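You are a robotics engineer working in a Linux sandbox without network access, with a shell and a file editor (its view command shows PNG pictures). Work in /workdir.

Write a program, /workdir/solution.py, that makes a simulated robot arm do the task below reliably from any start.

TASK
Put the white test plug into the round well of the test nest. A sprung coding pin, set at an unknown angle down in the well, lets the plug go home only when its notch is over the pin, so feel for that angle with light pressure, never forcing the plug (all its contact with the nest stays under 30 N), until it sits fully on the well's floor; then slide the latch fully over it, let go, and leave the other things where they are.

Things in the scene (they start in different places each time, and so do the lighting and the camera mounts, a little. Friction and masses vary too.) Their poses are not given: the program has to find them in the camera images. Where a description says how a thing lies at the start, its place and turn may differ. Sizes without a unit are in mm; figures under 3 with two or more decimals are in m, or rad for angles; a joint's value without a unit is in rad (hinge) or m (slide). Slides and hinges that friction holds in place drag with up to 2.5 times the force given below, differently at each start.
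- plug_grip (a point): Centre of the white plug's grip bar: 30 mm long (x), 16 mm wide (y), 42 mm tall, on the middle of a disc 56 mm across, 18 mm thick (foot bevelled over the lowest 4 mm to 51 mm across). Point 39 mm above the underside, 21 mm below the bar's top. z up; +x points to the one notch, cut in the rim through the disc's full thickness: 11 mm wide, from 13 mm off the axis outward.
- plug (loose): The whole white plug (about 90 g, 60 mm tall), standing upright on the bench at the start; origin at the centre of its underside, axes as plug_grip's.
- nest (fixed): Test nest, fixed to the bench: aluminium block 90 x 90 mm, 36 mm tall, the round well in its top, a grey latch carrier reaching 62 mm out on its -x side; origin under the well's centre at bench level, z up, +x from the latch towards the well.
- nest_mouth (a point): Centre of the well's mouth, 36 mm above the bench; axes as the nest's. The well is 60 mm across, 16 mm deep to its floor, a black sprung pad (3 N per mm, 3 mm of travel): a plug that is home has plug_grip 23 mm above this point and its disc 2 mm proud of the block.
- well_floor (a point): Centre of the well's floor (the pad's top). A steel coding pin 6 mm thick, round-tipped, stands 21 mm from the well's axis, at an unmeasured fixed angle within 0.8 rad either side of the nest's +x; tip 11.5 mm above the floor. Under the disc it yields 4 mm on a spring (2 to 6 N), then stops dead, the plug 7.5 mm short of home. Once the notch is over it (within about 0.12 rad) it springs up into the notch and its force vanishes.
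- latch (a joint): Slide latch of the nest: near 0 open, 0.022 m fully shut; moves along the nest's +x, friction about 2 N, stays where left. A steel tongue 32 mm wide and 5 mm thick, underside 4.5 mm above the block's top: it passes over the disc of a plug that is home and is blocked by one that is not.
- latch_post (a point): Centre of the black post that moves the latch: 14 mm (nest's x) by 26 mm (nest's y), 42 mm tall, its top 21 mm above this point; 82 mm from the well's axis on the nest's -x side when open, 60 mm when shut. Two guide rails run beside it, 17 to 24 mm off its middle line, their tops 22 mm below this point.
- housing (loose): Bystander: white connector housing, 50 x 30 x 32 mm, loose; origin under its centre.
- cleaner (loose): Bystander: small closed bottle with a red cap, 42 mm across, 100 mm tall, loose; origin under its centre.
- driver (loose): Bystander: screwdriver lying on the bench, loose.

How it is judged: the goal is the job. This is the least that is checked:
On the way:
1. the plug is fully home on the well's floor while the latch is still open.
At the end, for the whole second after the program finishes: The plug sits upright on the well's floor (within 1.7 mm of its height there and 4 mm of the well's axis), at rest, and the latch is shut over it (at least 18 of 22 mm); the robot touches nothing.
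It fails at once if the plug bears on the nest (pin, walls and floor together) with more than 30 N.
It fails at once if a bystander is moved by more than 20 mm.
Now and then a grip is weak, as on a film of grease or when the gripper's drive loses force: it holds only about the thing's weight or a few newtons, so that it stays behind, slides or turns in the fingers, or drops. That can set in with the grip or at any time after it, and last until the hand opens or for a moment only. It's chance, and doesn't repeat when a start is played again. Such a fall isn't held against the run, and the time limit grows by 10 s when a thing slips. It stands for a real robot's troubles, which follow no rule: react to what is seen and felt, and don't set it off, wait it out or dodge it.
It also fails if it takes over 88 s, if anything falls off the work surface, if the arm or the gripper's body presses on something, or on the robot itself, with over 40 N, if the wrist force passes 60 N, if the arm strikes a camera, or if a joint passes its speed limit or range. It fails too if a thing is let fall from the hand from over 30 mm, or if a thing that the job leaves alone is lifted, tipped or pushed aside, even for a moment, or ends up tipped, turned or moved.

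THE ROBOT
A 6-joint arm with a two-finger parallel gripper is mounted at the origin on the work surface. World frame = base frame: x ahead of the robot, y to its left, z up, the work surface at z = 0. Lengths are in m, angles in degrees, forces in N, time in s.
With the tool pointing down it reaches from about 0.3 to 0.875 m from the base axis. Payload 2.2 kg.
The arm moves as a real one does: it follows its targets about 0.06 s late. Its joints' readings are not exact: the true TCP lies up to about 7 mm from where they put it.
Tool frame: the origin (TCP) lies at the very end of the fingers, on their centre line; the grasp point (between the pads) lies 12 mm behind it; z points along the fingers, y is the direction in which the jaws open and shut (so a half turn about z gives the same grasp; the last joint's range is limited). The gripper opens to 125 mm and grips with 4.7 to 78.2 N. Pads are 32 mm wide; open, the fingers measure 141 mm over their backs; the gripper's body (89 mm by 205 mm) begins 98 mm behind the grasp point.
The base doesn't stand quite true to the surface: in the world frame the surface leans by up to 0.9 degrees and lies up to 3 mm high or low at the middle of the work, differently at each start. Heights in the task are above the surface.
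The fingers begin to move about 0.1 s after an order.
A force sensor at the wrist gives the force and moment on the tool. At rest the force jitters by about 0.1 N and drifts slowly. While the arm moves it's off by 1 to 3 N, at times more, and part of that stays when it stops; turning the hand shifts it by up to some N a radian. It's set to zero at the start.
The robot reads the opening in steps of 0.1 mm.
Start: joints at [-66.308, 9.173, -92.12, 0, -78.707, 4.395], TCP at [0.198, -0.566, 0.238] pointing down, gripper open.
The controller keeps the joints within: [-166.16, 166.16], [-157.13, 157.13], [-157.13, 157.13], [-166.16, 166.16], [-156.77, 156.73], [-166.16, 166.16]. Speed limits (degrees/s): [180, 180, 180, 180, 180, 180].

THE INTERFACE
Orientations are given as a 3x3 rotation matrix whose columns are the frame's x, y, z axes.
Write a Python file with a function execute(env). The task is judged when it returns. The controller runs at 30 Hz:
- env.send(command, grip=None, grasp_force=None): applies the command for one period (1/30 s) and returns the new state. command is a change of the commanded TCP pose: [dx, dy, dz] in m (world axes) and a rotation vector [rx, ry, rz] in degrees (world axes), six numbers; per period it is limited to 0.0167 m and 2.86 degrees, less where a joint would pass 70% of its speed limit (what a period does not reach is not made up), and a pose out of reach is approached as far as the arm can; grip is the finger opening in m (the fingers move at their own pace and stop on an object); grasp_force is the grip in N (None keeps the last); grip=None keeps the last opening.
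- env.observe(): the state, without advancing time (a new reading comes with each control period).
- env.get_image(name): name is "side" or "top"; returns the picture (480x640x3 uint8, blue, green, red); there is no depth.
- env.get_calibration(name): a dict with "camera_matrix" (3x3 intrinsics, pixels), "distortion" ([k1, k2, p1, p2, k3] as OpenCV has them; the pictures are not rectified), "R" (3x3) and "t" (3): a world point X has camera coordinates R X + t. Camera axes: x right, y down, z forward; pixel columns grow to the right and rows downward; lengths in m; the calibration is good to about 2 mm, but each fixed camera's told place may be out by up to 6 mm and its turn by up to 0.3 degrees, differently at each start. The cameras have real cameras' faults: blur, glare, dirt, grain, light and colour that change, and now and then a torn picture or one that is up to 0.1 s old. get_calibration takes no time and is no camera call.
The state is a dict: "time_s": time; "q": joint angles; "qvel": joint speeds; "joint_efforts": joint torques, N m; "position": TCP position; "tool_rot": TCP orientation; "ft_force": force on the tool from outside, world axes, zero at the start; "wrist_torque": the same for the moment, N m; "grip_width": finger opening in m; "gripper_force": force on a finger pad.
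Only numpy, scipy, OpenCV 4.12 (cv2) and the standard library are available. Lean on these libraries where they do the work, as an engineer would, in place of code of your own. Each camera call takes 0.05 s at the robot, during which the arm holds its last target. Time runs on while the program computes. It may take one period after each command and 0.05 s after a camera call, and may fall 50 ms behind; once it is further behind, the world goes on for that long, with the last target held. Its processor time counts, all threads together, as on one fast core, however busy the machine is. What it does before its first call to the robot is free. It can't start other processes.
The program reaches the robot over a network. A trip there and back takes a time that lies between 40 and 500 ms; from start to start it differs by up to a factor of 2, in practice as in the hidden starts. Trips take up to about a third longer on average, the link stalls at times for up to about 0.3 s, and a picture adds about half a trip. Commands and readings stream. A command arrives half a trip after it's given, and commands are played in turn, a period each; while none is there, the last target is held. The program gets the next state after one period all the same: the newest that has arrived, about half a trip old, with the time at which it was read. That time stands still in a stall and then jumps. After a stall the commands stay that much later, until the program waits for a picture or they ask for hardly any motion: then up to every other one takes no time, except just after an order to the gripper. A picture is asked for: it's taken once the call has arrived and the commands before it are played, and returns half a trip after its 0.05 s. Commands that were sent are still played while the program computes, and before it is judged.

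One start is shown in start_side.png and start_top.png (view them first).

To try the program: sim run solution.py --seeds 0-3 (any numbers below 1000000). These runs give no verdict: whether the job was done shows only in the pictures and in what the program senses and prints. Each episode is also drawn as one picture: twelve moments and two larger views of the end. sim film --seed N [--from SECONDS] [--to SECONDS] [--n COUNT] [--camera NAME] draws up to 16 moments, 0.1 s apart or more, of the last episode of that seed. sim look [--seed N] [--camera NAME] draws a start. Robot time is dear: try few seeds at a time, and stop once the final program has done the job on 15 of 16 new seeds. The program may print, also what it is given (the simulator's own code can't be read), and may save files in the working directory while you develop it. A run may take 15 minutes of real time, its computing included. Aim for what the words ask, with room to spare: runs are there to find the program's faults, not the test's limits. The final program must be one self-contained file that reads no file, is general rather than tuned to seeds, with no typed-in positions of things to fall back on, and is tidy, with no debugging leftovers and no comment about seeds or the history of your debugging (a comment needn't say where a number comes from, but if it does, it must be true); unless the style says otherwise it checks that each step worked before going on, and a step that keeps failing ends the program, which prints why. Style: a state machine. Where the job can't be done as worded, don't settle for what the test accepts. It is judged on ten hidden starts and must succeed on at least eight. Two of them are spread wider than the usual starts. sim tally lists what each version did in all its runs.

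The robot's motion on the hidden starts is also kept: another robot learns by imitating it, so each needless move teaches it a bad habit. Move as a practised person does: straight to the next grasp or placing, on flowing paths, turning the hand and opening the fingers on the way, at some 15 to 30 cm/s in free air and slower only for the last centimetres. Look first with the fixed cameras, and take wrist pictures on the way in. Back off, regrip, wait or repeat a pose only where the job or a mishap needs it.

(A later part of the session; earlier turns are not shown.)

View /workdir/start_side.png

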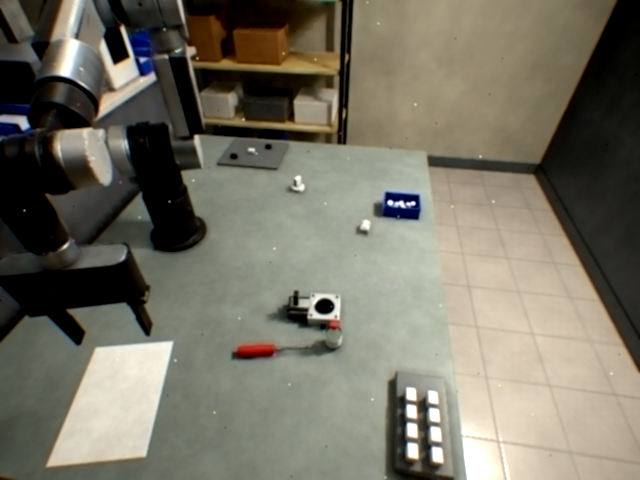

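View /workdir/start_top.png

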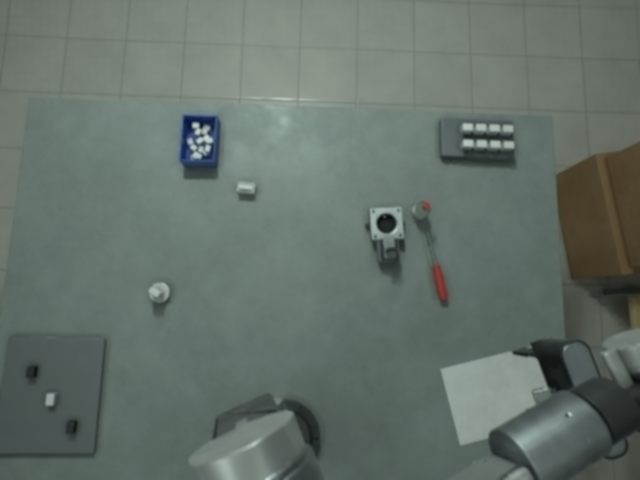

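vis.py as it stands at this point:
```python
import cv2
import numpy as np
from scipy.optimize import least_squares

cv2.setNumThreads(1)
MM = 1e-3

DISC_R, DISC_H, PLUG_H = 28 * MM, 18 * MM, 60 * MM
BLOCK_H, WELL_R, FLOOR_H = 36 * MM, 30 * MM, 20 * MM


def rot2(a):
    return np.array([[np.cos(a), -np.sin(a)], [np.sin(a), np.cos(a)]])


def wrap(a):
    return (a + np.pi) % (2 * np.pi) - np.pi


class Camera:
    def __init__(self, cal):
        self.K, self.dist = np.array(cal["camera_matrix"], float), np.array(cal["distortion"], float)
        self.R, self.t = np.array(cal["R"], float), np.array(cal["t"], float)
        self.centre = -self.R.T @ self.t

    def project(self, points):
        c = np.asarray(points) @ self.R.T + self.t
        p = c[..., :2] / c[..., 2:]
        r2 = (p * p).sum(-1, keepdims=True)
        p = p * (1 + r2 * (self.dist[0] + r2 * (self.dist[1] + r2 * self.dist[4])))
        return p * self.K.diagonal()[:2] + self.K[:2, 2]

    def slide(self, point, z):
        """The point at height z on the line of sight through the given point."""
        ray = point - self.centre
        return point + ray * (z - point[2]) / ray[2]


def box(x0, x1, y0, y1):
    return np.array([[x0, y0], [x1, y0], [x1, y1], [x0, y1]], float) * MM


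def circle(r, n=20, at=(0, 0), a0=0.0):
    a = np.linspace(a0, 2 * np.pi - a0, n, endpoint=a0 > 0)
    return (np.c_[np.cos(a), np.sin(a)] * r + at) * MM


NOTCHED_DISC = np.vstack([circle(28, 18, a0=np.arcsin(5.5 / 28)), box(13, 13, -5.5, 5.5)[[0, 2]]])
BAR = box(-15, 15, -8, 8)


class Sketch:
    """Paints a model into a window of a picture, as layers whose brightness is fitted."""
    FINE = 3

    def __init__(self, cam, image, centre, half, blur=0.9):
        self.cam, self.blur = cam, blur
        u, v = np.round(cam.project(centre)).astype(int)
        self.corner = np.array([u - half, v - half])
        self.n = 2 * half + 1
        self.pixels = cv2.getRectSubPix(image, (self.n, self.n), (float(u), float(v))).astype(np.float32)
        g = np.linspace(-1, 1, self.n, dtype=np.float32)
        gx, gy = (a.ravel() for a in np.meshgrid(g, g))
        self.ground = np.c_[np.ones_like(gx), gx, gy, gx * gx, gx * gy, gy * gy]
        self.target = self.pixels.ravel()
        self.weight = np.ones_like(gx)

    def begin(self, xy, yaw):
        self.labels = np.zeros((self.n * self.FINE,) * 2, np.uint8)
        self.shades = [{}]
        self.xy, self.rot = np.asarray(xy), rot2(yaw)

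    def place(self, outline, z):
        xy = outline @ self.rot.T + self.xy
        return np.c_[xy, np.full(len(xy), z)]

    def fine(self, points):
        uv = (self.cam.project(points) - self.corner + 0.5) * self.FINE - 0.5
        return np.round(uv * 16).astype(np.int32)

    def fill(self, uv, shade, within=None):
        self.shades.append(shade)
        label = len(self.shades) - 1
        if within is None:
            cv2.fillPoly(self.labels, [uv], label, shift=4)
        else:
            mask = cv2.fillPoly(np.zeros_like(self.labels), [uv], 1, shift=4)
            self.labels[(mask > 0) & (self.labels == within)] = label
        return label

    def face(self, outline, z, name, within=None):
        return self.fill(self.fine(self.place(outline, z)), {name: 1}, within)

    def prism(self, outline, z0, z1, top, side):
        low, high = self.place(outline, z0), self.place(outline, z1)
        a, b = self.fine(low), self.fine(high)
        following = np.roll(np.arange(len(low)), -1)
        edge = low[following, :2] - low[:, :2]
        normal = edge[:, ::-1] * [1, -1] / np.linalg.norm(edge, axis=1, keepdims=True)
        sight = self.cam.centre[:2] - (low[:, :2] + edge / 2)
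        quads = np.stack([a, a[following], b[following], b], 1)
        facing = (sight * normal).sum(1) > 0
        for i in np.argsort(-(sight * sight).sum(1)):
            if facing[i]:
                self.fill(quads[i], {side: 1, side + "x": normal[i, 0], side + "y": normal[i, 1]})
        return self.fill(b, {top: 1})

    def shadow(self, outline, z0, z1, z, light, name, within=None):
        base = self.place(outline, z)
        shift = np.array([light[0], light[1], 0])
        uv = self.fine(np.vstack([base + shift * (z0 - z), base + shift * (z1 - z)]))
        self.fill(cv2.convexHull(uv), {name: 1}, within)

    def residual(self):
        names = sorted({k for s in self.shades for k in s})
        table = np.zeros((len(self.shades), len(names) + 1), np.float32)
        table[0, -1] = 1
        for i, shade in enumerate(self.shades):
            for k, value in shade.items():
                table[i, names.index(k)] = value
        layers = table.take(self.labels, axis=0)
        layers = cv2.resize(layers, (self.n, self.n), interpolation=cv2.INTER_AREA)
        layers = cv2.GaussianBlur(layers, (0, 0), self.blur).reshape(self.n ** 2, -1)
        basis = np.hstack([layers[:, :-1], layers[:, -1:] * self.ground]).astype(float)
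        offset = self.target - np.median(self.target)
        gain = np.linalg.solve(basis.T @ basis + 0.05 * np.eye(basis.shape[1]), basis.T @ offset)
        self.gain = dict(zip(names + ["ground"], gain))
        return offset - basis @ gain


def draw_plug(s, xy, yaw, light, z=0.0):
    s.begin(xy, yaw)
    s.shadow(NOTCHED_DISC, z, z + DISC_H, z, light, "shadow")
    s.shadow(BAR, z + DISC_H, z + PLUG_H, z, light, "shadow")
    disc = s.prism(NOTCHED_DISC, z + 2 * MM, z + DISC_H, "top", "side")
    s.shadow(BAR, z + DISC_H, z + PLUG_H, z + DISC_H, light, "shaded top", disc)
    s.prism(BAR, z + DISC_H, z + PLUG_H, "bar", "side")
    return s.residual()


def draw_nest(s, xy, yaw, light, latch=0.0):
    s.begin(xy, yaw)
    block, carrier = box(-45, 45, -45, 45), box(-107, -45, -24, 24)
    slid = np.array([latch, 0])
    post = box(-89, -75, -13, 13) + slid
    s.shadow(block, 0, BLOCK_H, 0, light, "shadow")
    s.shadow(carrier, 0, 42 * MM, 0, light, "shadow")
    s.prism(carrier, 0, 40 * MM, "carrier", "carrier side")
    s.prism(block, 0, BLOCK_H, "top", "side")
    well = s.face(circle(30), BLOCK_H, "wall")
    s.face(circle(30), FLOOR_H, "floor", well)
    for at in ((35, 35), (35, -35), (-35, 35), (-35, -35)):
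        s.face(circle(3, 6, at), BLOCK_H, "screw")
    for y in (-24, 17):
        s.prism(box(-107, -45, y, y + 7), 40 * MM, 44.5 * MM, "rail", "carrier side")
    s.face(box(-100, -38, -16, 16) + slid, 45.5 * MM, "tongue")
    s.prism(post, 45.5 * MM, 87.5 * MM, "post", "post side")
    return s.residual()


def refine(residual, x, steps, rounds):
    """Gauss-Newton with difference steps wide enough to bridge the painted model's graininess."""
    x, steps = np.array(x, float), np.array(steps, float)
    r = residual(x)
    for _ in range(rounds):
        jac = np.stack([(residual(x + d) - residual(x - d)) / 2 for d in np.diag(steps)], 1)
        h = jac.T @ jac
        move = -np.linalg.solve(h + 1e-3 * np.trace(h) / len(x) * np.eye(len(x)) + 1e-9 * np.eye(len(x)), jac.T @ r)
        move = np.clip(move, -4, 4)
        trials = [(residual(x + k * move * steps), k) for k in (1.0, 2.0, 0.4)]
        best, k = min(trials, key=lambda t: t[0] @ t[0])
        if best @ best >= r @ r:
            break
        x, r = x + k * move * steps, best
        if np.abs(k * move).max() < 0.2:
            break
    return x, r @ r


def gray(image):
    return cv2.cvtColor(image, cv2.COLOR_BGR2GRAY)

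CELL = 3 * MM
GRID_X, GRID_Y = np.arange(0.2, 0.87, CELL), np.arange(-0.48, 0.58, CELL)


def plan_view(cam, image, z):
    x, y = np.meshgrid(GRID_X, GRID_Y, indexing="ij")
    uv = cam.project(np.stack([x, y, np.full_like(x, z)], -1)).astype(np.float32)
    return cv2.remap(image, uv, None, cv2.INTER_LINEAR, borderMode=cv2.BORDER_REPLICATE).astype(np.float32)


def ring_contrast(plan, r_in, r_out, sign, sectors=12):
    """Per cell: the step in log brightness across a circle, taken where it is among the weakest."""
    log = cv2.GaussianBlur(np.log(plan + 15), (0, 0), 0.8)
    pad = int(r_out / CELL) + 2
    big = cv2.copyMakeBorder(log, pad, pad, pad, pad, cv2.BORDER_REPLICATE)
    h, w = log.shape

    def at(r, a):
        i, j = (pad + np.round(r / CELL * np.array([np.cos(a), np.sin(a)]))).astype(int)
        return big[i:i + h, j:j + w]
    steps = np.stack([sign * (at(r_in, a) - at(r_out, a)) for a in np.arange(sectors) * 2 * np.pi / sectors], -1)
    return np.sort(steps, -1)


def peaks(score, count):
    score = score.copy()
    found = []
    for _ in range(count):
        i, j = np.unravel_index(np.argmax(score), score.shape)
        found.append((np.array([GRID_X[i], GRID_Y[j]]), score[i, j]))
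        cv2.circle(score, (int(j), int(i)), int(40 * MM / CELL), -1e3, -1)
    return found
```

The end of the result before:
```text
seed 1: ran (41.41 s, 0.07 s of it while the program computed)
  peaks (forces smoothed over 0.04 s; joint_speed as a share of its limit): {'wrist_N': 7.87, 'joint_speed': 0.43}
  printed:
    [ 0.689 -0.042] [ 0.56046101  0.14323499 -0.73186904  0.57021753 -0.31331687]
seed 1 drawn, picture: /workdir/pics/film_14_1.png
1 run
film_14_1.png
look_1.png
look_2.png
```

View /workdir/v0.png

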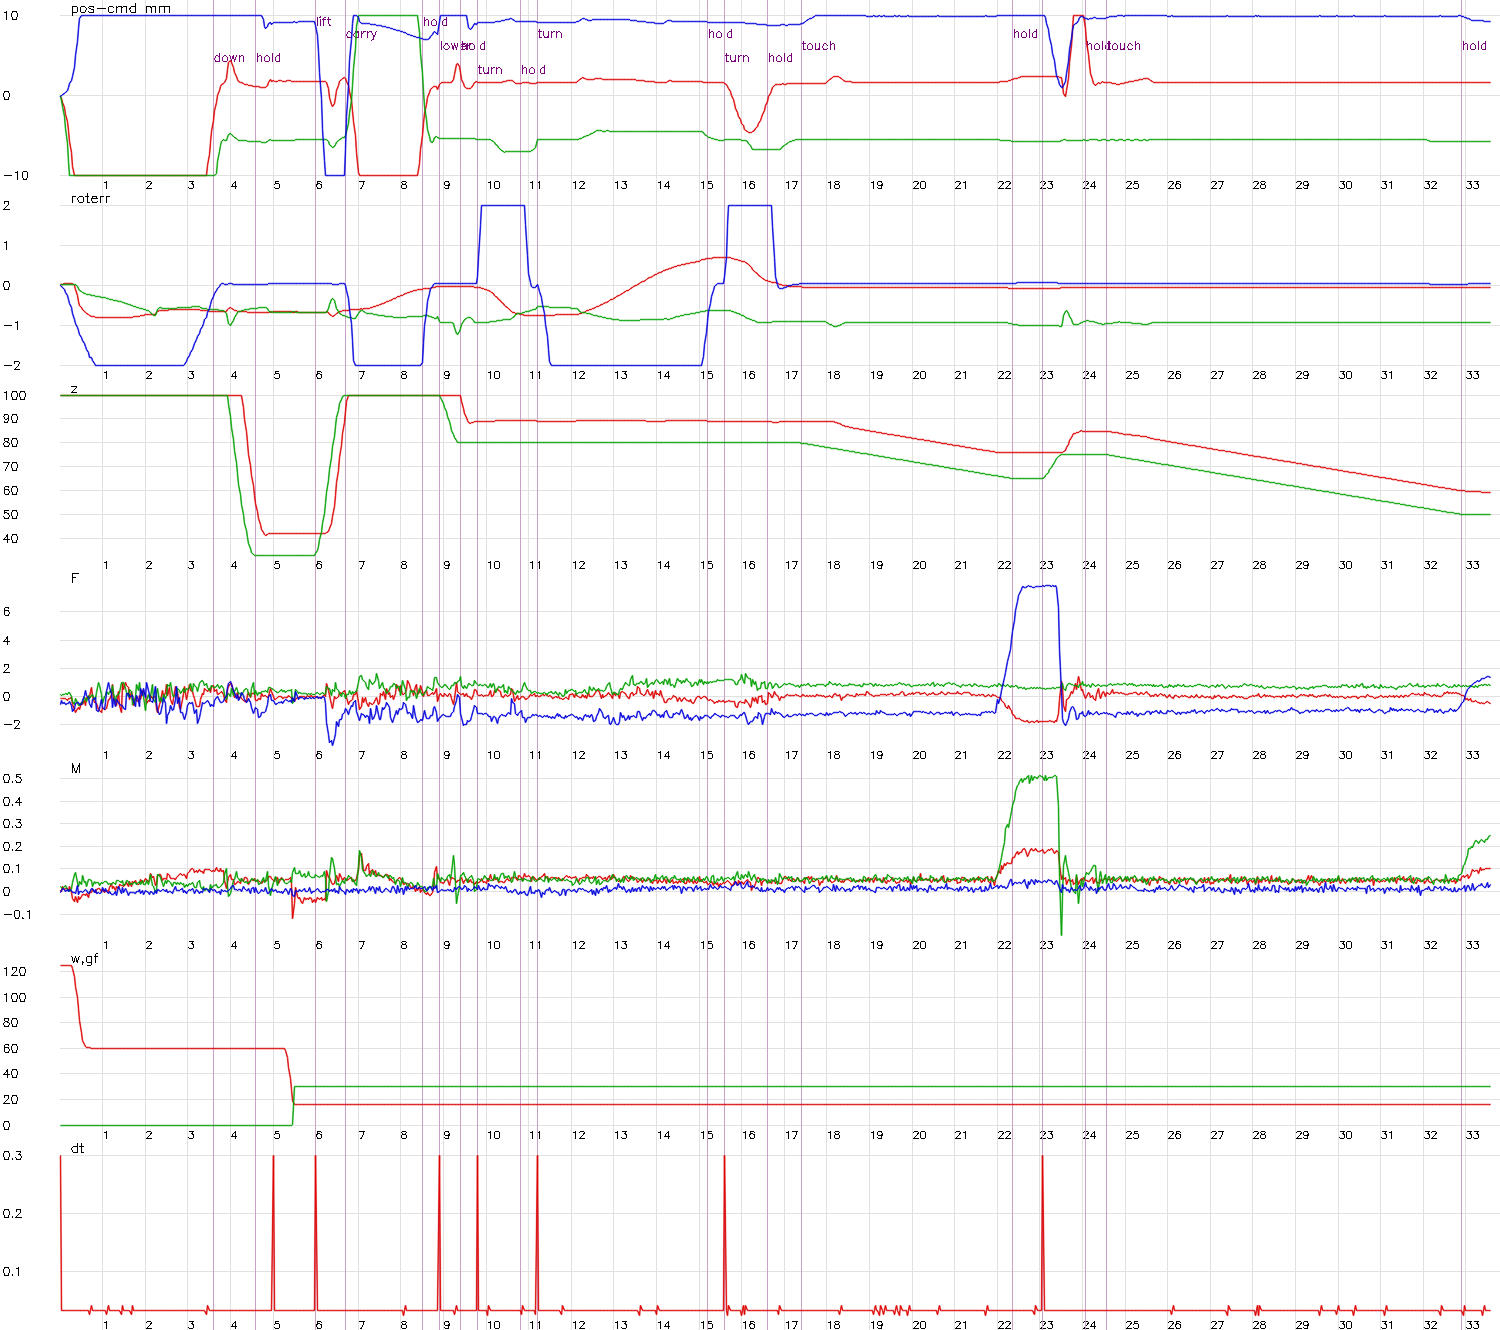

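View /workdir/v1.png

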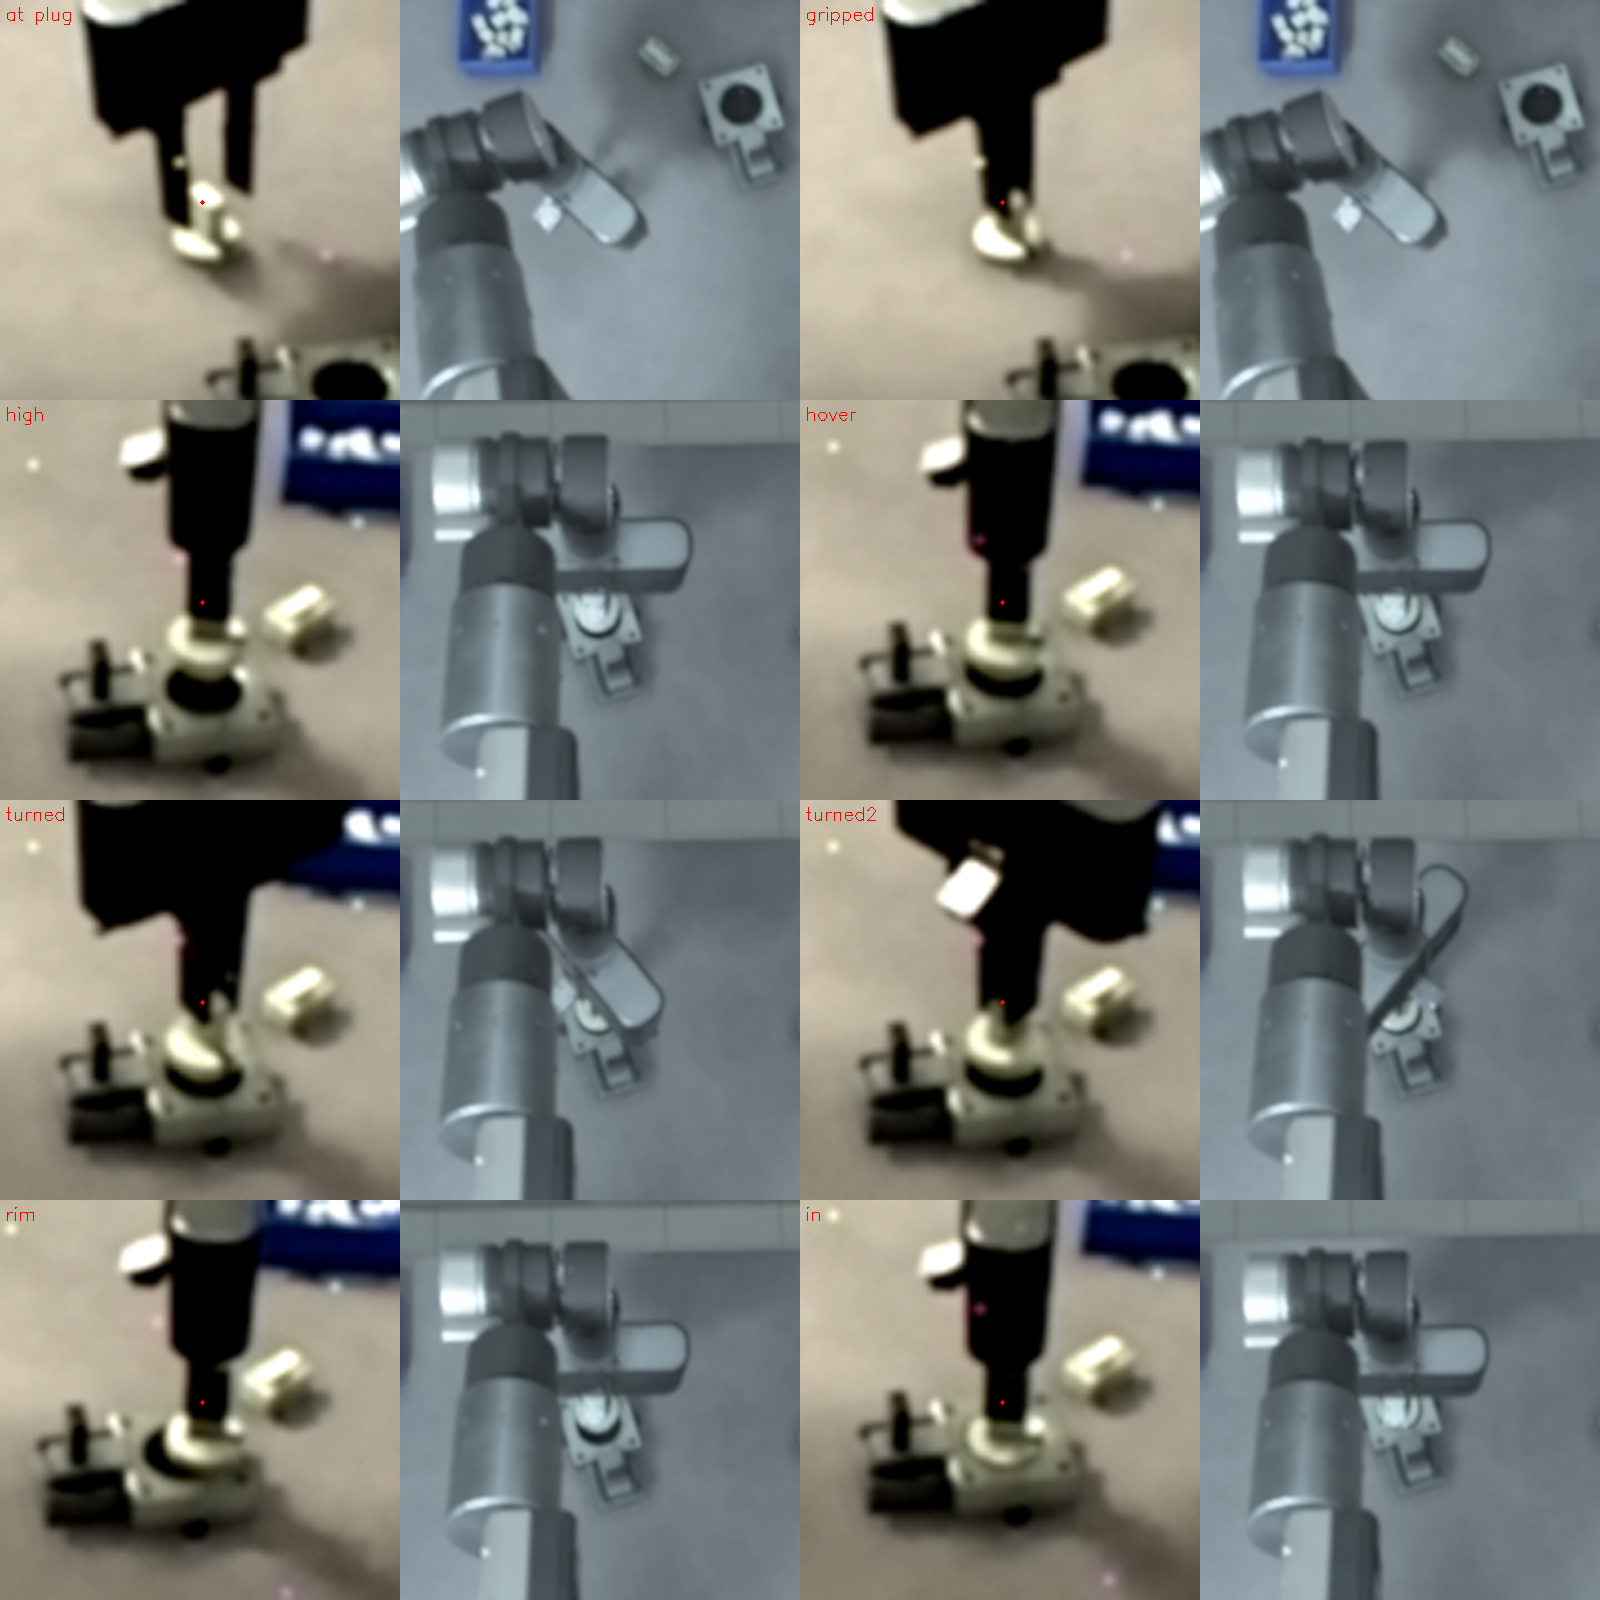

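```bash
cd /workdir; cat > p2.py <<'E'
import pickle,glob,numpy as np
np.set_printoptions(precision=2,suppress=True,linewidth=200)
d=pickle.load(open(sorted(glob.glob('data/ex*'))[-1],'rb'));L=d['L']
print(d['P'][0][2]['position']*1e3,d['P'][0][2]['q'],d['P'][0][2]['time_s'], L[0]['cp']*1e3)
for i in list(range(0,12,2))+list(range(140,200,4))+list(range(510,570,4))+list(range(645,712,2))+list(range(975,len(L),3)):
    l=L[i];print(i,l['tag'],round(l['time_s'],2),l['position']*1e3,(l['position']-l['cp'])*1e3,l['ft_force'],l['wrist_torque'],l['q'],round(l['grip_width']*1e3,1))
E
python p2.py
```

```text
[ 196.67 -560.53  229.16] [-66.31   9.53 -92.71   0.13 -78.72   4.39] 0.6083 [ 196.87 -560.51  229.4 ]
0 go 0.71 [ 196.68 -560.56  229.2 ] [-0.19 -0.05 -0.2 ] [-0.14  0.15 -0.57] [ 0.01  0.02 -0.01] [-66.32   9.53 -92.71   0.13 -78.72   4.39] 125.0
2 go 0.78 [ 196.7  -560.59  229.25] [-0.91 -1.49  0.05] [-0.15  0.18 -0.5 ] [0.02 0.01 0.02] [-66.31   9.53 -92.7    0.13 -78.71   4.39] 125.0
4 go 0.84 [ 196.65 -560.48  229.09] [-2.4  -4.18  0.29] [-0.15  0.23 -0.55] [ 0.01  0.03 -0.  ] [-66.32   9.54 -92.71   0.13 -78.72   4.39] 125.0
6 go 0.91 [ 196.68 -560.56  229.2 ] [-4.48 -8.36  0.98] [-0.14  0.29 -0.51] [0.01 0.   0.  ] [-66.31   9.53 -92.71   0.13 -78.72   4.39] 125.0
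8 go 0.97 [ 196.69 -560.57  229.23] [ -7.24 -13.73   1.76] [-0.07  0.01 -0.63] [-0.    0.01  0.  ] [-66.32   9.53 -92.71   0.13 -78.71   4.39] 125.0
10 go 1.04 [ 196.84 -560.15  229.93] [-10.49 -19.88   3.39] [-0.89 -0.57 -0.86] [-0.04  0.08 -0.  ] [-66.27   9.4  -92.78   0.11 -78.71   4.46] 115.6
140 hold 5.38 [561.47 137.38  48.27] [ 1.01 -5.86 15.27] [-0.11  0.27 -1.49] [ 0.05  0.03 -0.01] [  18.88   15.9  -105.98   -0.99  -57.81   61.32] 60.0
144 hold 5.51 [561.4  137.34  41.57] [ 0.94 -5.89  8.57] [ 0.08  0.38 -1.13] [0.05 0.04 0.01] [  18.88   16.42 -106.17   -1.    -57.11   61.34] 60.0
148 hold 5.64 [562.4  137.63  42.04] [ 1.94 -5.61  9.04] [0.6  0.67 0.16] [ 0.07 -0.02  0.01] [  18.89   16.41 -106.12   -1.02  -57.04   61.34] 60.0
152 hold 6.49 [562.18 137.54  42.09] [ 1.72 -5.7   9.09] [-0.17  0.36 -0.52] [0.06 0.07 0.01] [  18.88   16.38 -106.15   -1.02  -57.05   61.34] 60.0
156 hold 6.62 [562.22 137.55  42.12] [ 1.76 -5.68  9.12] [-0.    0.54 -0.34] [ 0.06  0.05 -0.  ] [  18.88   16.38 -106.15   -1.02  -57.05   61.34] 60.0
160 hold 6.76 [562.21 137.55  42.11] [ 1.75 -5.68  9.11] [-0.07  0.46 -0.3 ] [0.05 0.04 0.  ] [  18.88   16.38 -106.15   -1.02  -57.05   61.34] 52.4
164 hold 6.89 [562.12 137.51  42.11] [ 1.66 -5.73  9.11] [-0.28 -0.49 -0.07] [-0.12  0.09 -0.02] [  18.89   16.38 -106.15   -1.03  -57.06   61.35] 18.9
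168 hold 7.03 [562.15 137.68  42.13] [ 1.68 -5.56  9.13] [-0.12  0.25 -0.21] [-0.03  0.08 -0.  ] [  18.9    16.38 -106.15   -1.02  -57.05   61.34] 15.8
172 hold 7.16 [562.15 137.69  42.13] [ 1.69 -5.55  9.13] [ 0.04  0.23 -0.19] [-0.03  0.08  0.01] [  18.9    16.38 -106.15   -1.02  -57.05   61.34] 15.8
176 hold 7.29 [562.15 137.68  42.13] [ 1.69 -5.55  9.13] [ 0.04  0.17 -0.08] [-0.03  0.07  0.02] [  18.9    16.38 -106.15   -1.02  -57.05   61.34] 15.8
180 lift 8.14 [562.15 137.68  42.13] [ 1.69 -5.55  8.69] [ 0.03  0.23 -0.06] [-0.05  0.08  0.01] [  18.9    16.38 -106.15   -1.02  -57.05   61.34] 15.8
184 lift 8.28 [562.15 137.68  42.13] [ 1.69 -5.55 -0.46] [-0.08  0.22 -0.14] [-0.03  0.07 -0.01] [  18.9    16.38 -106.15   -1.02  -57.05   61.34] 15.8
188 lift 8.41 [562.02 137.7   42.22] [  1.56  -5.54 -17.15] [ 0.92  0.75 -1.84] [ 0.09 -0.05  0.01] [  18.9    16.36 -106.16   -1.01  -57.06   61.34] 15.8
192 lift 8.54 [558.96 136.63  49.16] [ -1.5   -6.61 -29.08] [-0.84  0.5  -3.41] [0.03 0.15 0.  ] [  18.9    15.71 -106.1    -1.    -58.12   61.34] 15.8
196 lift 8.68 [561.68 137.56  68.52] [  1.22  -5.68 -25.11] [ 0.04  0.41 -2.14] [ 0.05  0.03 -0.01] [  18.9    14.33 -105.42   -0.99  -59.85   61.31] 15.8
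510 hold 22.01 [705.35 -48.32  88.76] [ 1.35 -6.32  8.76] [-0.02  0.9  -1.46] [ 0.06  0.06 -0.01] [ -0.19  29.19 -83.52  -0.01 -66.37  -0.12] 15.8
514 hold 22.14 [705.42 -47.85  88.79] [ 1.42 -5.85  8.79] [ 0.09  0.94 -1.38] [0.05 0.06 0.01] [ -0.14  29.19 -83.52  -0.03 -66.37  -0.11] 15.8
518 hold 22.27 [705.43 -47.62  88.77] [ 1.43 -5.62  8.77] [ 0.16  0.72 -1.24] [0.05 0.04 0.02] [ -0.11  29.19 -83.52  -0.04 -66.37  -0.11] 15.8
522 touch 22.41 [705.46 -47.56  88.8 ] [ 1.46 -5.56  8.9 ] [ 0.01  0.83 -1.3 ] [0.04 0.05 0.01] [ -0.1   29.19 -83.52  -0.05 -66.37  -0.11] 15.8
526 touch 22.54 [705.45 -47.56  88.8 ] [ 1.45 -5.56  9.3 ] [ 0.05  0.87 -1.2 ] [0.06 0.06 0.01] [ -0.1   29.19 -83.52  -0.06 -66.37  -0.11] 15.8
530 touch 22.68 [705.44 -47.57  88.79] [ 1.44 -5.57  9.69] [ 0.07  0.8  -1.21] [0.04 0.06 0.03] [ -0.1   29.19 -83.52  -0.06 -66.37  -0.11] 15.8
534 touch 22.81 [705.46 -47.58  88.81] [ 1.46 -5.58 10.11] [ 0.11  0.83 -1.26] [0.05 0.06 0.02] [ -0.1   29.19 -83.52  -0.06 -66.37  -0.11] 15.8
538 touch 22.94 [705.45 -47.58  88.8 ] [ 1.45 -5.58 10.5 ] [ 0.08  0.89 -1.28] [0.06 0.05 0.02] [ -0.1   29.19 -83.52  -0.06 -66.37  -0.11] 15.8
542 touch 23.07 [705.95 -47.58  88.8 ] [ 1.95 -5.58 10.9 ] [ 0.06  1.04 -1.21] [0.05 0.05 0.01] [ -0.1   29.19 -83.52  -0.06 -66.3   -0.11] 15.8
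546 touch 23.21 [706.35 -47.58  88.63] [ 2.35 -5.58 11.13] [ 0.21  0.91 -1.13] [0.05 0.05 0.  ] [ -0.1   29.21 -83.52  -0.06 -66.24  -0.11] 15.8
550 touch 23.34 [706.02 -47.58  87.67] [ 2.02 -5.58 10.57] [-0.24  0.76 -1.13] [0.04 0.05 0.02] [ -0.1   29.26 -83.56  -0.06 -66.19  -0.11] 15.8
554 touch 23.48 [705.65 -47.58  86.76] [ 1.65 -5.58 10.06] [ 0.12  0.75 -1.33] [0.05 0.06 0.01] [ -0.1   29.3  -83.61  -0.06 -66.15  -0.11] 15.8
558 touch 23.61 [705.62 -47.57  86.27] [ 1.62 -5.57  9.97] [ 0.09  0.85 -1.18] [0.05 0.05 0.01] [ -0.1   29.33 -83.63  -0.06 -66.1   -0.11] 15.8
562 touch 23.74 [705.57 -47.58  85.81] [ 1.57 -5.58  9.91] [ 0.08  0.78 -1.22] [0.04 0.05 0.02] [ -0.1   29.35 -83.65  -0.06 -66.06  -0.11] 15.8
566 touch 23.88 [705.55 -47.58  85.38] [ 1.55 -5.58  9.88] [ 0.18  0.9  -1.1 ] [0.05 0.07 0.01] [ -0.1   29.37 -83.66  -0.06 -66.03  -0.11] 15.8
645 touch 26.51 [705.53 -47.58  77.46] [ 1.53 -5.58  9.86] [ 0.08  0.85 -1.24] [0.05 0.05 0.01] [ -0.1   29.82 -83.95  -0.06 -65.3   -0.1 ] 15.8
647 touch 26.57 [705.53 -47.58  77.26] [ 1.53 -5.58  9.86] [ 0.14  0.73 -1.28] [0.07 0.05 0.01] [ -0.1   29.83 -83.95  -0.06 -65.28  -0.1 ] 15.8
649 touch 26.64 [705.53 -47.58  77.06] [ 1.53 -5.58  9.86] [ 0.18  0.78 -1.13] [0.04 0.06 0.  ] [ -0.1   29.84 -83.96  -0.06 -65.26  -0.1 ] 15.8
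651 touch 26.71 [705.53 -47.58  76.86] [ 1.53 -5.58  9.86] [-0.01  0.71 -1.1 ] [0.04 0.06 0.  ] [ -0.1   29.86 -83.97  -0.06 -65.24  -0.1 ] 15.8
653 touch 26.77 [705.53 -47.58  76.66] [ 1.53 -5.58  9.86] [ 0.09  0.71 -1.1 ] [0.07 0.06 0.  ] [ -0.1   29.87 -83.97  -0.06 -65.22  -0.1 ] 15.8
655 touch 26.84 [705.53 -47.58  76.46] [ 1.53 -5.58  9.86] [ 0.03  0.74 -1.13] [0.04 0.05 0.03] [ -0.1   29.88 -83.98  -0.06 -65.21  -0.1 ] 15.8
657 touch 26.91 [705.53 -47.58  76.26] [ 1.53 -5.58  9.86] [ 0.14  0.7  -1.05] [0.06 0.04 0.01] [ -0.1   29.89 -83.99  -0.06 -65.19  -0.1 ] 15.8
659 touch 26.98 [705.53 -47.58  76.06] [ 1.53 -5.58  9.86] [ 0.09  0.78 -1.14] [0.05 0.05 0.02] [ -0.1   29.9  -83.99  -0.06 -65.17  -0.1 ] 15.8
661 touch 27.04 [705.58 -47.62  76.01] [ 1.58 -5.62 10.01] [-0.06  0.9  -0.45] [0.09 0.09 0.01] [ -0.1   29.91 -83.99  -0.07 -65.16  -0.1 ] 15.8
663 touch 27.11 [705.64 -47.66  75.99] [ 1.64 -5.66 10.19] [-0.26  0.74  0.44] [0.11 0.15 0.03] [ -0.1   29.91 -83.99  -0.07 -65.15  -0.11] 15.8
665 touch 27.18 [705.65 -47.68  75.96] [ 1.65 -5.68 10.36] [-0.49  0.77  1.36] [0.12 0.22 0.02] [ -0.1   29.91 -83.99  -0.08 -65.15  -0.11] 15.8
667 touch 27.24 [705.68 -47.7   75.94] [ 1.68 -5.7  10.54] [-0.85  0.88  2.48] [0.13 0.3  0.02] [ -0.1   29.92 -83.99  -0.08 -65.15  -0.11] 15.8
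669 touch 27.31 [705.87 -47.74  75.92] [ 1.87 -5.74 10.72] [-0.88  0.63  3.34] [0.12 0.33 0.05] [ -0.1   29.92 -83.98  -0.08 -65.12  -0.11] 15.8
671 hold 27.38 [705.95 -47.77  75.9 ] [ 1.95 -5.77 10.8 ] [-1.25  0.7   4.64] [0.15 0.38 0.03] [ -0.1   29.93 -83.98  -0.09 -65.11  -0.11] 15.8
673 hold 27.44 [706.06 -47.81  75.87] [ 2.06 -5.81 10.77] [-1.51  0.79  6.08] [0.16 0.44 0.04] [ -0.1   29.93 -83.98  -0.09 -65.1   -0.12] 15.8
675 hold 27.51 [706.15 -47.84  75.85] [ 2.15 -5.84 10.75] [-1.56  0.6   7.14] [0.16 0.47 0.04] [ -0.1   29.94 -83.98  -0.1  -65.09  -0.12] 15.8
677 hold 27.57 [706.25 -47.85  75.84] [ 2.25 -5.85 10.74] [-1.69  0.63  7.6 ] [0.17 0.5  0.04] [ -0.1   29.94 -83.97  -0.1  -65.08  -0.12] 15.8
679 hold 27.64 [706.31 -47.86  75.84] [ 2.31 -5.86 10.74] [-1.73  0.62  7.74] [0.19 0.5  0.05] [ -0.11  29.94 -83.97  -0.1  -65.07  -0.12] 15.8
681 hold 27.71 [706.31 -47.86  75.84] [ 2.31 -5.86 10.74] [-1.71  0.59  7.78] [0.15 0.51 0.01] [ -0.11  29.94 -83.97  -0.1  -65.07  -0.12] 15.8
683 hold 27.77 [706.31 -47.86  75.84] [ 2.31 -5.86 10.74] [-1.81  0.58  7.78] [0.18 0.48 0.03] [ -0.11  29.94 -83.97  -0.1  -65.07  -0.12] 15.8
685 hold 27.84 [706.31 -47.86  75.84] [ 2.31 -5.86 10.74] [-1.76  0.58  7.74] [0.18 0.49 0.05] [ -0.11  29.94 -83.97  -0.1  -65.07  -0.12] 15.8
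687 hold 27.91 [706.31 -47.86  75.84] [ 2.31 -5.86 10.74] [-1.78  0.61  7.78] [0.19 0.5  0.06] [ -0.11  29.94 -83.97  -0.1  -65.07  -0.12] 15.8
689 hold 27.98 [706.31 -47.86  75.84] [ 2.31 -5.86 10.74] [-1.8   0.6   7.79] [0.18 0.51 0.05] [ -0.11  29.94 -83.97  -0.1  -65.07  -0.12] 15.8
691 hold 28.04 [706.31 -47.86  75.84] [ 2.31 -5.86 10.74] [-1.77  0.61  7.77] [0.18 0.51 0.04] [ -0.11  29.94 -83.97  -0.1  -65.07  -0.12] 15.8
693  28.82 [706.31 -47.86  75.84] [ 2.31 -5.86 10.25] [-1.74  0.55  7.81] [0.17 0.49 0.05] [ -0.11  29.94 -83.97  -0.1  -65.07  -0.12] 15.8
695  28.89 [706.31 -47.86  75.84] [ 2.31 -5.86  8.99] [-1.76  0.58  7.85] [0.18 0.49 0.04] [ -0.11  29.94 -83.97  -0.1  -65.07  -0.12] 15.8
697  28.96 [706.31 -47.86  75.84] [ 2.31 -5.86  7.22] [-1.7   0.59  7.87] [0.18 0.5  0.05] [ -0.11  29.94 -83.97  -0.1  -65.07  -0.12] 15.8
699  29.02 [706.31 -47.86  75.84] [ 2.31 -5.86  5.24] [-1.74  0.65  7.83] [0.19 0.5  0.04] [ -0.11  29.94 -83.97  -0.1  -65.07  -0.12] 15.8
701  29.09 [706.31 -47.86  75.84] [ 2.31 -5.86  3.33] [-1.72  0.56  7.83] [0.17 0.52 0.04] [ -0.11  29.94 -83.97  -0.1  -65.07  -0.12] 15.8
703  29.16 [706.3  -47.84  75.86] [ 2.3  -5.84  1.8 ] [-1.18  0.67  6.27] [0.17 0.38 0.03] [ -0.11  29.93 -83.98  -0.09 -65.06  -0.11] 15.8
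705  29.23 [706.16 -47.71  75.96] [ 2.16 -5.71  0.99] [1.08 0.76 0.3 ] [ 0.05 -0.19 -0.  ] [ -0.1   29.9  -84.01  -0.08 -65.06  -0.1 ] 15.8
707  29.29 [703.98 -47.59  76.26] [ 0.18 -5.59  1.16] [-0.59  0.58 -1.84] [0.05 0.12 0.01] [ -0.1   29.84 -84.06  -0.06 -65.33  -0.1 ] 15.8
709  29.36 [703.04 -47.66  77.84] [ 0.6  -5.66  2.74] [-0.22  0.73 -1.91] [0.03 0.12 0.  ] [ -0.11  29.73 -84.03  -0.07 -65.59  -0.1 ] 15.8
711  29.43 [704.19 -47.66  80.75] [ 4.08 -5.66  5.65] [ 0.01  0.96 -1.13] [ 0.05  0.06 -0.  ] [ -0.1   29.59 -83.9   -0.07 -65.73  -0.1 ] 15.8
975 touch 38.23 [690.52 -47.82  61.07] [ 1.52 -5.82  9.87] [ 0.31  0.85 -1.08] [0.05 0.04 0.02] [ -0.12  28.87 -87.19  -0.07 -63.01  -0.11] 15.8
978 touch 38.33 [690.52 -47.84  60.77] [ 1.52 -5.84  9.87] [ 0.21  0.63 -1.01] [0.04 0.03 0.01] [ -0.12  28.89 -87.19  -0.07 -62.98  -0.11] 15.8
981 touch 38.42 [690.52 -47.82  60.47] [ 1.52 -5.82  9.87] [ 0.26  0.75 -1.02] [0.04 0.06 0.  ] [ -0.12  28.91 -87.2   -0.07 -62.96  -0.11] 15.8
984 touch 38.52 [690.52 -47.84  60.17] [ 1.52 -5.84  9.87] [ 0.21  0.68 -0.92] [0.05 0.04 0.  ] [ -0.12  28.92 -87.21  -0.07 -62.93  -0.11] 15.8
987 hold 38.62 [690.53 -47.85  59.96] [ 1.53 -5.85  9.86] [ 0.08  0.71 -0.48] [0.06 0.08 0.01] [ -0.12  28.94 -87.22  -0.07 -62.91  -0.11] 15.8
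990 hold 38.73 [690.55 -47.85  59.77] [ 1.55 -5.85  9.67] [-0.2   0.75  0.14] [ 0.07  0.13 -0.  ] [ -0.12  28.95 -87.22  -0.07 -62.89  -0.11] 15.8
993 hold 38.83 [690.56 -47.86  59.55] [ 1.56 -5.86  9.45] [-0.16  0.8   0.69] [0.07 0.19 0.01] [ -0.12  28.97 -87.22  -0.07 -62.87  -0.11] 15.8
996 hold 38.92 [690.56 -47.87  59.41] [ 1.56 -5.87  9.31] [-0.31  0.64  0.99] [0.09 0.22 0.  ] [ -0.12  28.98 -87.23  -0.07 -62.86  -0.11] 15.8
999 hold 39.02 [690.56 -47.87  59.4 ] [ 1.56 -5.87  9.3 ] [-0.41  0.77  1.08] [0.08 0.21 0.02] [ -0.12  28.98 -87.23  -0.07 -62.86  -0.11] 15.8
1002 hold 39.12 [690.56 -47.87  59.36] [ 1.56 -5.87  9.26] [-0.47  0.78  1.27] [0.1  0.23 0.03] [ -0.12  28.98 -87.23  -0.08 -62.85  -0.11] 15.8
1005 hold 39.23 [690.56 -47.87  59.31] [ 1.56 -5.87  9.21] [-0.37  0.78  1.44] [0.1  0.23 0.04] [ -0.12  28.98 -87.23  -0.08 -62.85  -0.11] 15.8
```

```bash
cd /workdir; python - <<'E'
import re
s=open('vis.py').read()
s=s.replace("def __init__(self, cam, image, centre, half, blur=0.9):","def __init__(self, cam, image, centre, half, blur=0.9, gamma=1.0, before=None):")
s=s.replace("""        self.target = self.pixels.ravel()
        self.weight = np.ones_like(gx)
""","""        self.gamma = gamma
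        level = (self.pixels.ravel() + 20) / 275
        self.target = level ** gamma
        self.weight = 275 / gamma * level ** (1 - gamma)
        self.clipped = self.pixels.ravel() > 245
        if before is not None:
            b = ((cv2.getRectSubPix(before, (self.n, self.n), (float(u), float(v))).astype(np.float32).ravel() + 20) / 275) ** gamma
            self.ground = np.c_[self.ground[:, :3], self.ground * b[:, None]]
""")
i=s.index("        offset = self.target");j=s.index("def draw_plug")
s=s[:i]+"""        basis = basis * self.weight[:, None]
        target = self.target * self.weight
        use = np.ones(len(target), bool)
        for _ in range(3 if self.clipped.any() else 1):
            a = basis[use]
            gain = np.linalg.solve(a.T @ a + 50 * np.eye(a.shape[1]), a.T @ target[use])
            error = target - basis @ gain
            use = ~self.clipped | (error > 0)
        return error * use


"""+s[j:]
s=s.replace("def refine(",'''def draw_held(s, xy, yaw, z, shift, tip):
    s.begin(xy, yaw)
    s.prism(NOTCHED_DISC * 0.92, z, z + 2 * MM, "top", "side")
    s.prism(NOTCHED_DISC, z + 2 * MM, z + DISC_H, "top", "side")
    near = np.sign((s.cam.centre[:2] - xy) @ s.rot[:, 1])
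    fingers = {k: box(-16, 16, 12 * k - 4, 12 * k + 4) + [shift, 0] for k in (-1, 1)}
    s.prism(fingers[-near], z + tip, z + 0.15, "finger", "finger")
    s.prism(BAR, z + DISC_H, z + PLUG_H, "bar", "bar")
    s.prism(fingers[near], z + tip, z + 0.15, "finger", "finger")
    return s.residual()


def refine(''')
open('vis.py','w').write(s)
E
cat > t3.py <<'E'
from vis import *
import pickle,glob,time
D=[pickle.load(open(f,'rb')) for f in sorted(glob.glob('data/p*'))]
np.set_printoptions(precision=2,suppress=True,linewidth=200)
res={}
for d in D:
    cams={n:Camera(d[n+'_cal']) for n in('top','side')}
    im={n:gray(d[n][0]) for n in cams}
    a={n:ring_contrast(plan_view(cams[n],im[n],BLOCK_H),.02,.038,-1)[...,:4].mean(-1) for n in cams}
    nest=peaks(a['top'],1)[0][0]
    X,Y=np.meshgrid(GRID_X,GRID_Y,indexing='ij')
    for n in cams:
      p0=peaks(np.where(np.hypot(X-nest[0],Y-nest[1])<.025,a[n],-9),1)[0][0]
      for gm in (1,1.6,2.2):
       for bl in (.8,1.1,1.4):
        s=Sketch(cams[n],im[n],np.r_[p0,BLOCK_H],12,bl,gm)
        if n=='top': y0=min(np.radians(np.arange(-40,41,10)),key=lambda y:(draw_nest(s,p0,y,(0,0))**2).sum())
        x,c=refine(lambda x:draw_nest(s,x[:2],x[2],(0,0)),[*p0,y0],[.001,.001,.03],4)
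        res.setdefault((n,gm,bl),[]).append(np.sqrt(c)/s.n)
for k,v in res.items(): print(k,np.mean(v).round(2),np.array(v).round(1))
E
OMP_NUM_THREADS=1 python t3.py
```

```text
('top', 1, 0.8) 11.26 [15.   8.3 10.  14.6 10.7  9.3 14.9 14.9  9.3 12.4  5.1 11.9 10.1]
('top', 1, 1.1) 10.73 [14.6  8.1  8.4 14.1 10.   8.9 15.1 14.   9.8 11.6  5.4 10.3  9.4]
('top', 1, 1.4) 11.63 [14.8  9.6  8.1 15.9 10.9  9.7 16.1 14.5 11.1 12.6  6.3 11.5 10. ]
('top', 1.6, 0.8) 10.9 [14.9  8.1 10.  14.4 10.4  9.1 14.1 14.9  8.3 12.4  4.4 10.5 10.2]
('top', 1.6, 1.1) 10.49 [14.4  8.   8.9 15.  10.   8.4 13.7 13.9  7.9 12.2  4.7  9.6  9.8]
('top', 1.6, 1.4) 11.47 [14.8  9.6  9.3 16.5 10.1  9.3 14.4 13.9  9.7 13.5  6.2 12.1  9.7]
('top', 2.2, 0.8) 10.42 [14.9  7.4 10.1 13.9 10.5  8.5 12.9 13.5  6.9 12.3  4.2  9.8 10.6]
('top', 2.2, 1.1) 10.11 [14.5  7.5  7.5 13.8 10.   7.8 13.  13.3  7.3 12.5  4.6  9.8  9.8]
('top', 2.2, 1.4) 11.48 [14.8  9.4  9.1 15.4 10.7  9.4 13.9 13.8 10.5 13.7  5.8 12.1 10.6]
('side', 1, 0.8) 18.84 [23.9 21.5 18.3 14.3 21.  17.7 17.6 15.5 17.9 18.9 20.1 23.6 14.4]
('side', 1, 1.1) 18.63 [23.3 20.  12.7 16.9 20.7 19.9 17.3 15.8 18.3 18.3 19.6 24.8 14.7]
('side', 1, 1.4) 18.79 [20.1 19.6 14.  18.9 20.5 19.1 17.8 16.5 17.4 19.3 19.6 26.5 14.9]
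('side', 1.6, 0.8) 19.41 [28.4 19.7 20.7 15.7 18.9 16.7 16.  15.4 20.2 17.3 23.9 25.1 14.3]
('side', 1.6, 1.1) 18.36 [19.9 19.4 13.6 18.5 19.7 18.6 16.7 16.5 14.3 18.4 17.9 30.5 14.5]
('side', 1.6, 1.4) 21.06 [17.  19.8 24.7 18.  21.8 21.3 18.6 18.7 19.2 23.7 21.4 34.6 15.1]
('side', 2.2, 0.8) 19.19 [21.6 18.3 18.3 16.9 18.7 18.1 16.6 17.2 13.1 21.7 18.2 36.4 14.3]
('side', 2.2, 1.1) 22.42 [17.4 21.4 21.6 17.6 25.7 25.6 20.1 20.2 19.4 30.5 22.7 34.1 15.3]
('side', 2.2, 1.4) 28.67 [20.6 26.7 36.3 16.9 34.8 30.8 25.3 23.5 31.  40.2 35.2 34.7 16.6]
```

```bash
cd /workdir; cat > t4.py <<'E'
from vis import *
import pickle,glob,time
D=[pickle.load(open(f,'rb')) for f in sorted(glob.glob('data/p*'))]
acc={'top':[],'side':[]}
for d in D:
    cams={n:Camera(d[n+'_cal']) for n in('top','side')}
    im={n:gray(d[n][0]) for n in cams}
    a={n:ring_contrast(plan_view(cams[n],im[n],BLOCK_H),.02,.038,-1)[...,:4].mean(-1) for n in cams}
    nest=peaks(a['top'],1)[0][0]
    X,Y=np.meshgrid(GRID_X,GRID_Y,indexing='ij')
    for n in cams:
        p0=peaks(np.where(np.hypot(X-nest[0],Y-nest[1])<.025,a[n],-9),1)[0][0]
        s=Sketch(cams[n],im[n],np.r_[p0-[.025,0],BLOCK_H],34,1,1.6)
        if n=='top': y0=min(np.radians(np.arange(-40,41,10)),key=lambda y:(draw_nest(s,p0,y,(0,0))**2).sum())
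        x,c=refine(lambda x:draw_nest(s,x[:2],x[2],x[3:]),[*p0,y0,.3,-.3],[.001,.001,.03,.08,.08],8)
        gx,gy=np.meshgrid(np.arange(-130,70,.25),np.arange(70,-70,-.25))
        P=np.stack([gx,gy],-1)*MM@rot2(x[2]).T+x[:2]
        uv=cams[n].project(np.concatenate([P,np.full(gx.shape+(1,),.036)],-1)).astype(np.float32)
        r=cv2.remap(im[n],uv,None,cv2.INTER_CUBIC).astype(float); acc[n].append(r)
o=[]
for n in acc:
    m=np.mean(acc[n],0); m=cv2.cvtColor(((m-m.min())/np.ptp(m)*255).astype(np.uint8),cv2.COLOR_GRAY2BGR)
    for x in range(-120,70,10): cv2.line(m,((x+130)*4,275),((x+130)*4,285),(0,0,255)); cv2.putText(m,str(x),((x+130)*4-12,300),0,.35,(0,0,255))
    for y in range(-60,70,10): cv2.line(m,(515,(70-y)*4),(525,(70-y)*4),(0,0,255))
    o.append(m)
cv2.imwrite('v.png',np.hstack(o))
E
OMP_NUM_THREADS=1 python t4.py
```

View /workdir/v.png

View /workdir/pics/film_14_1.png

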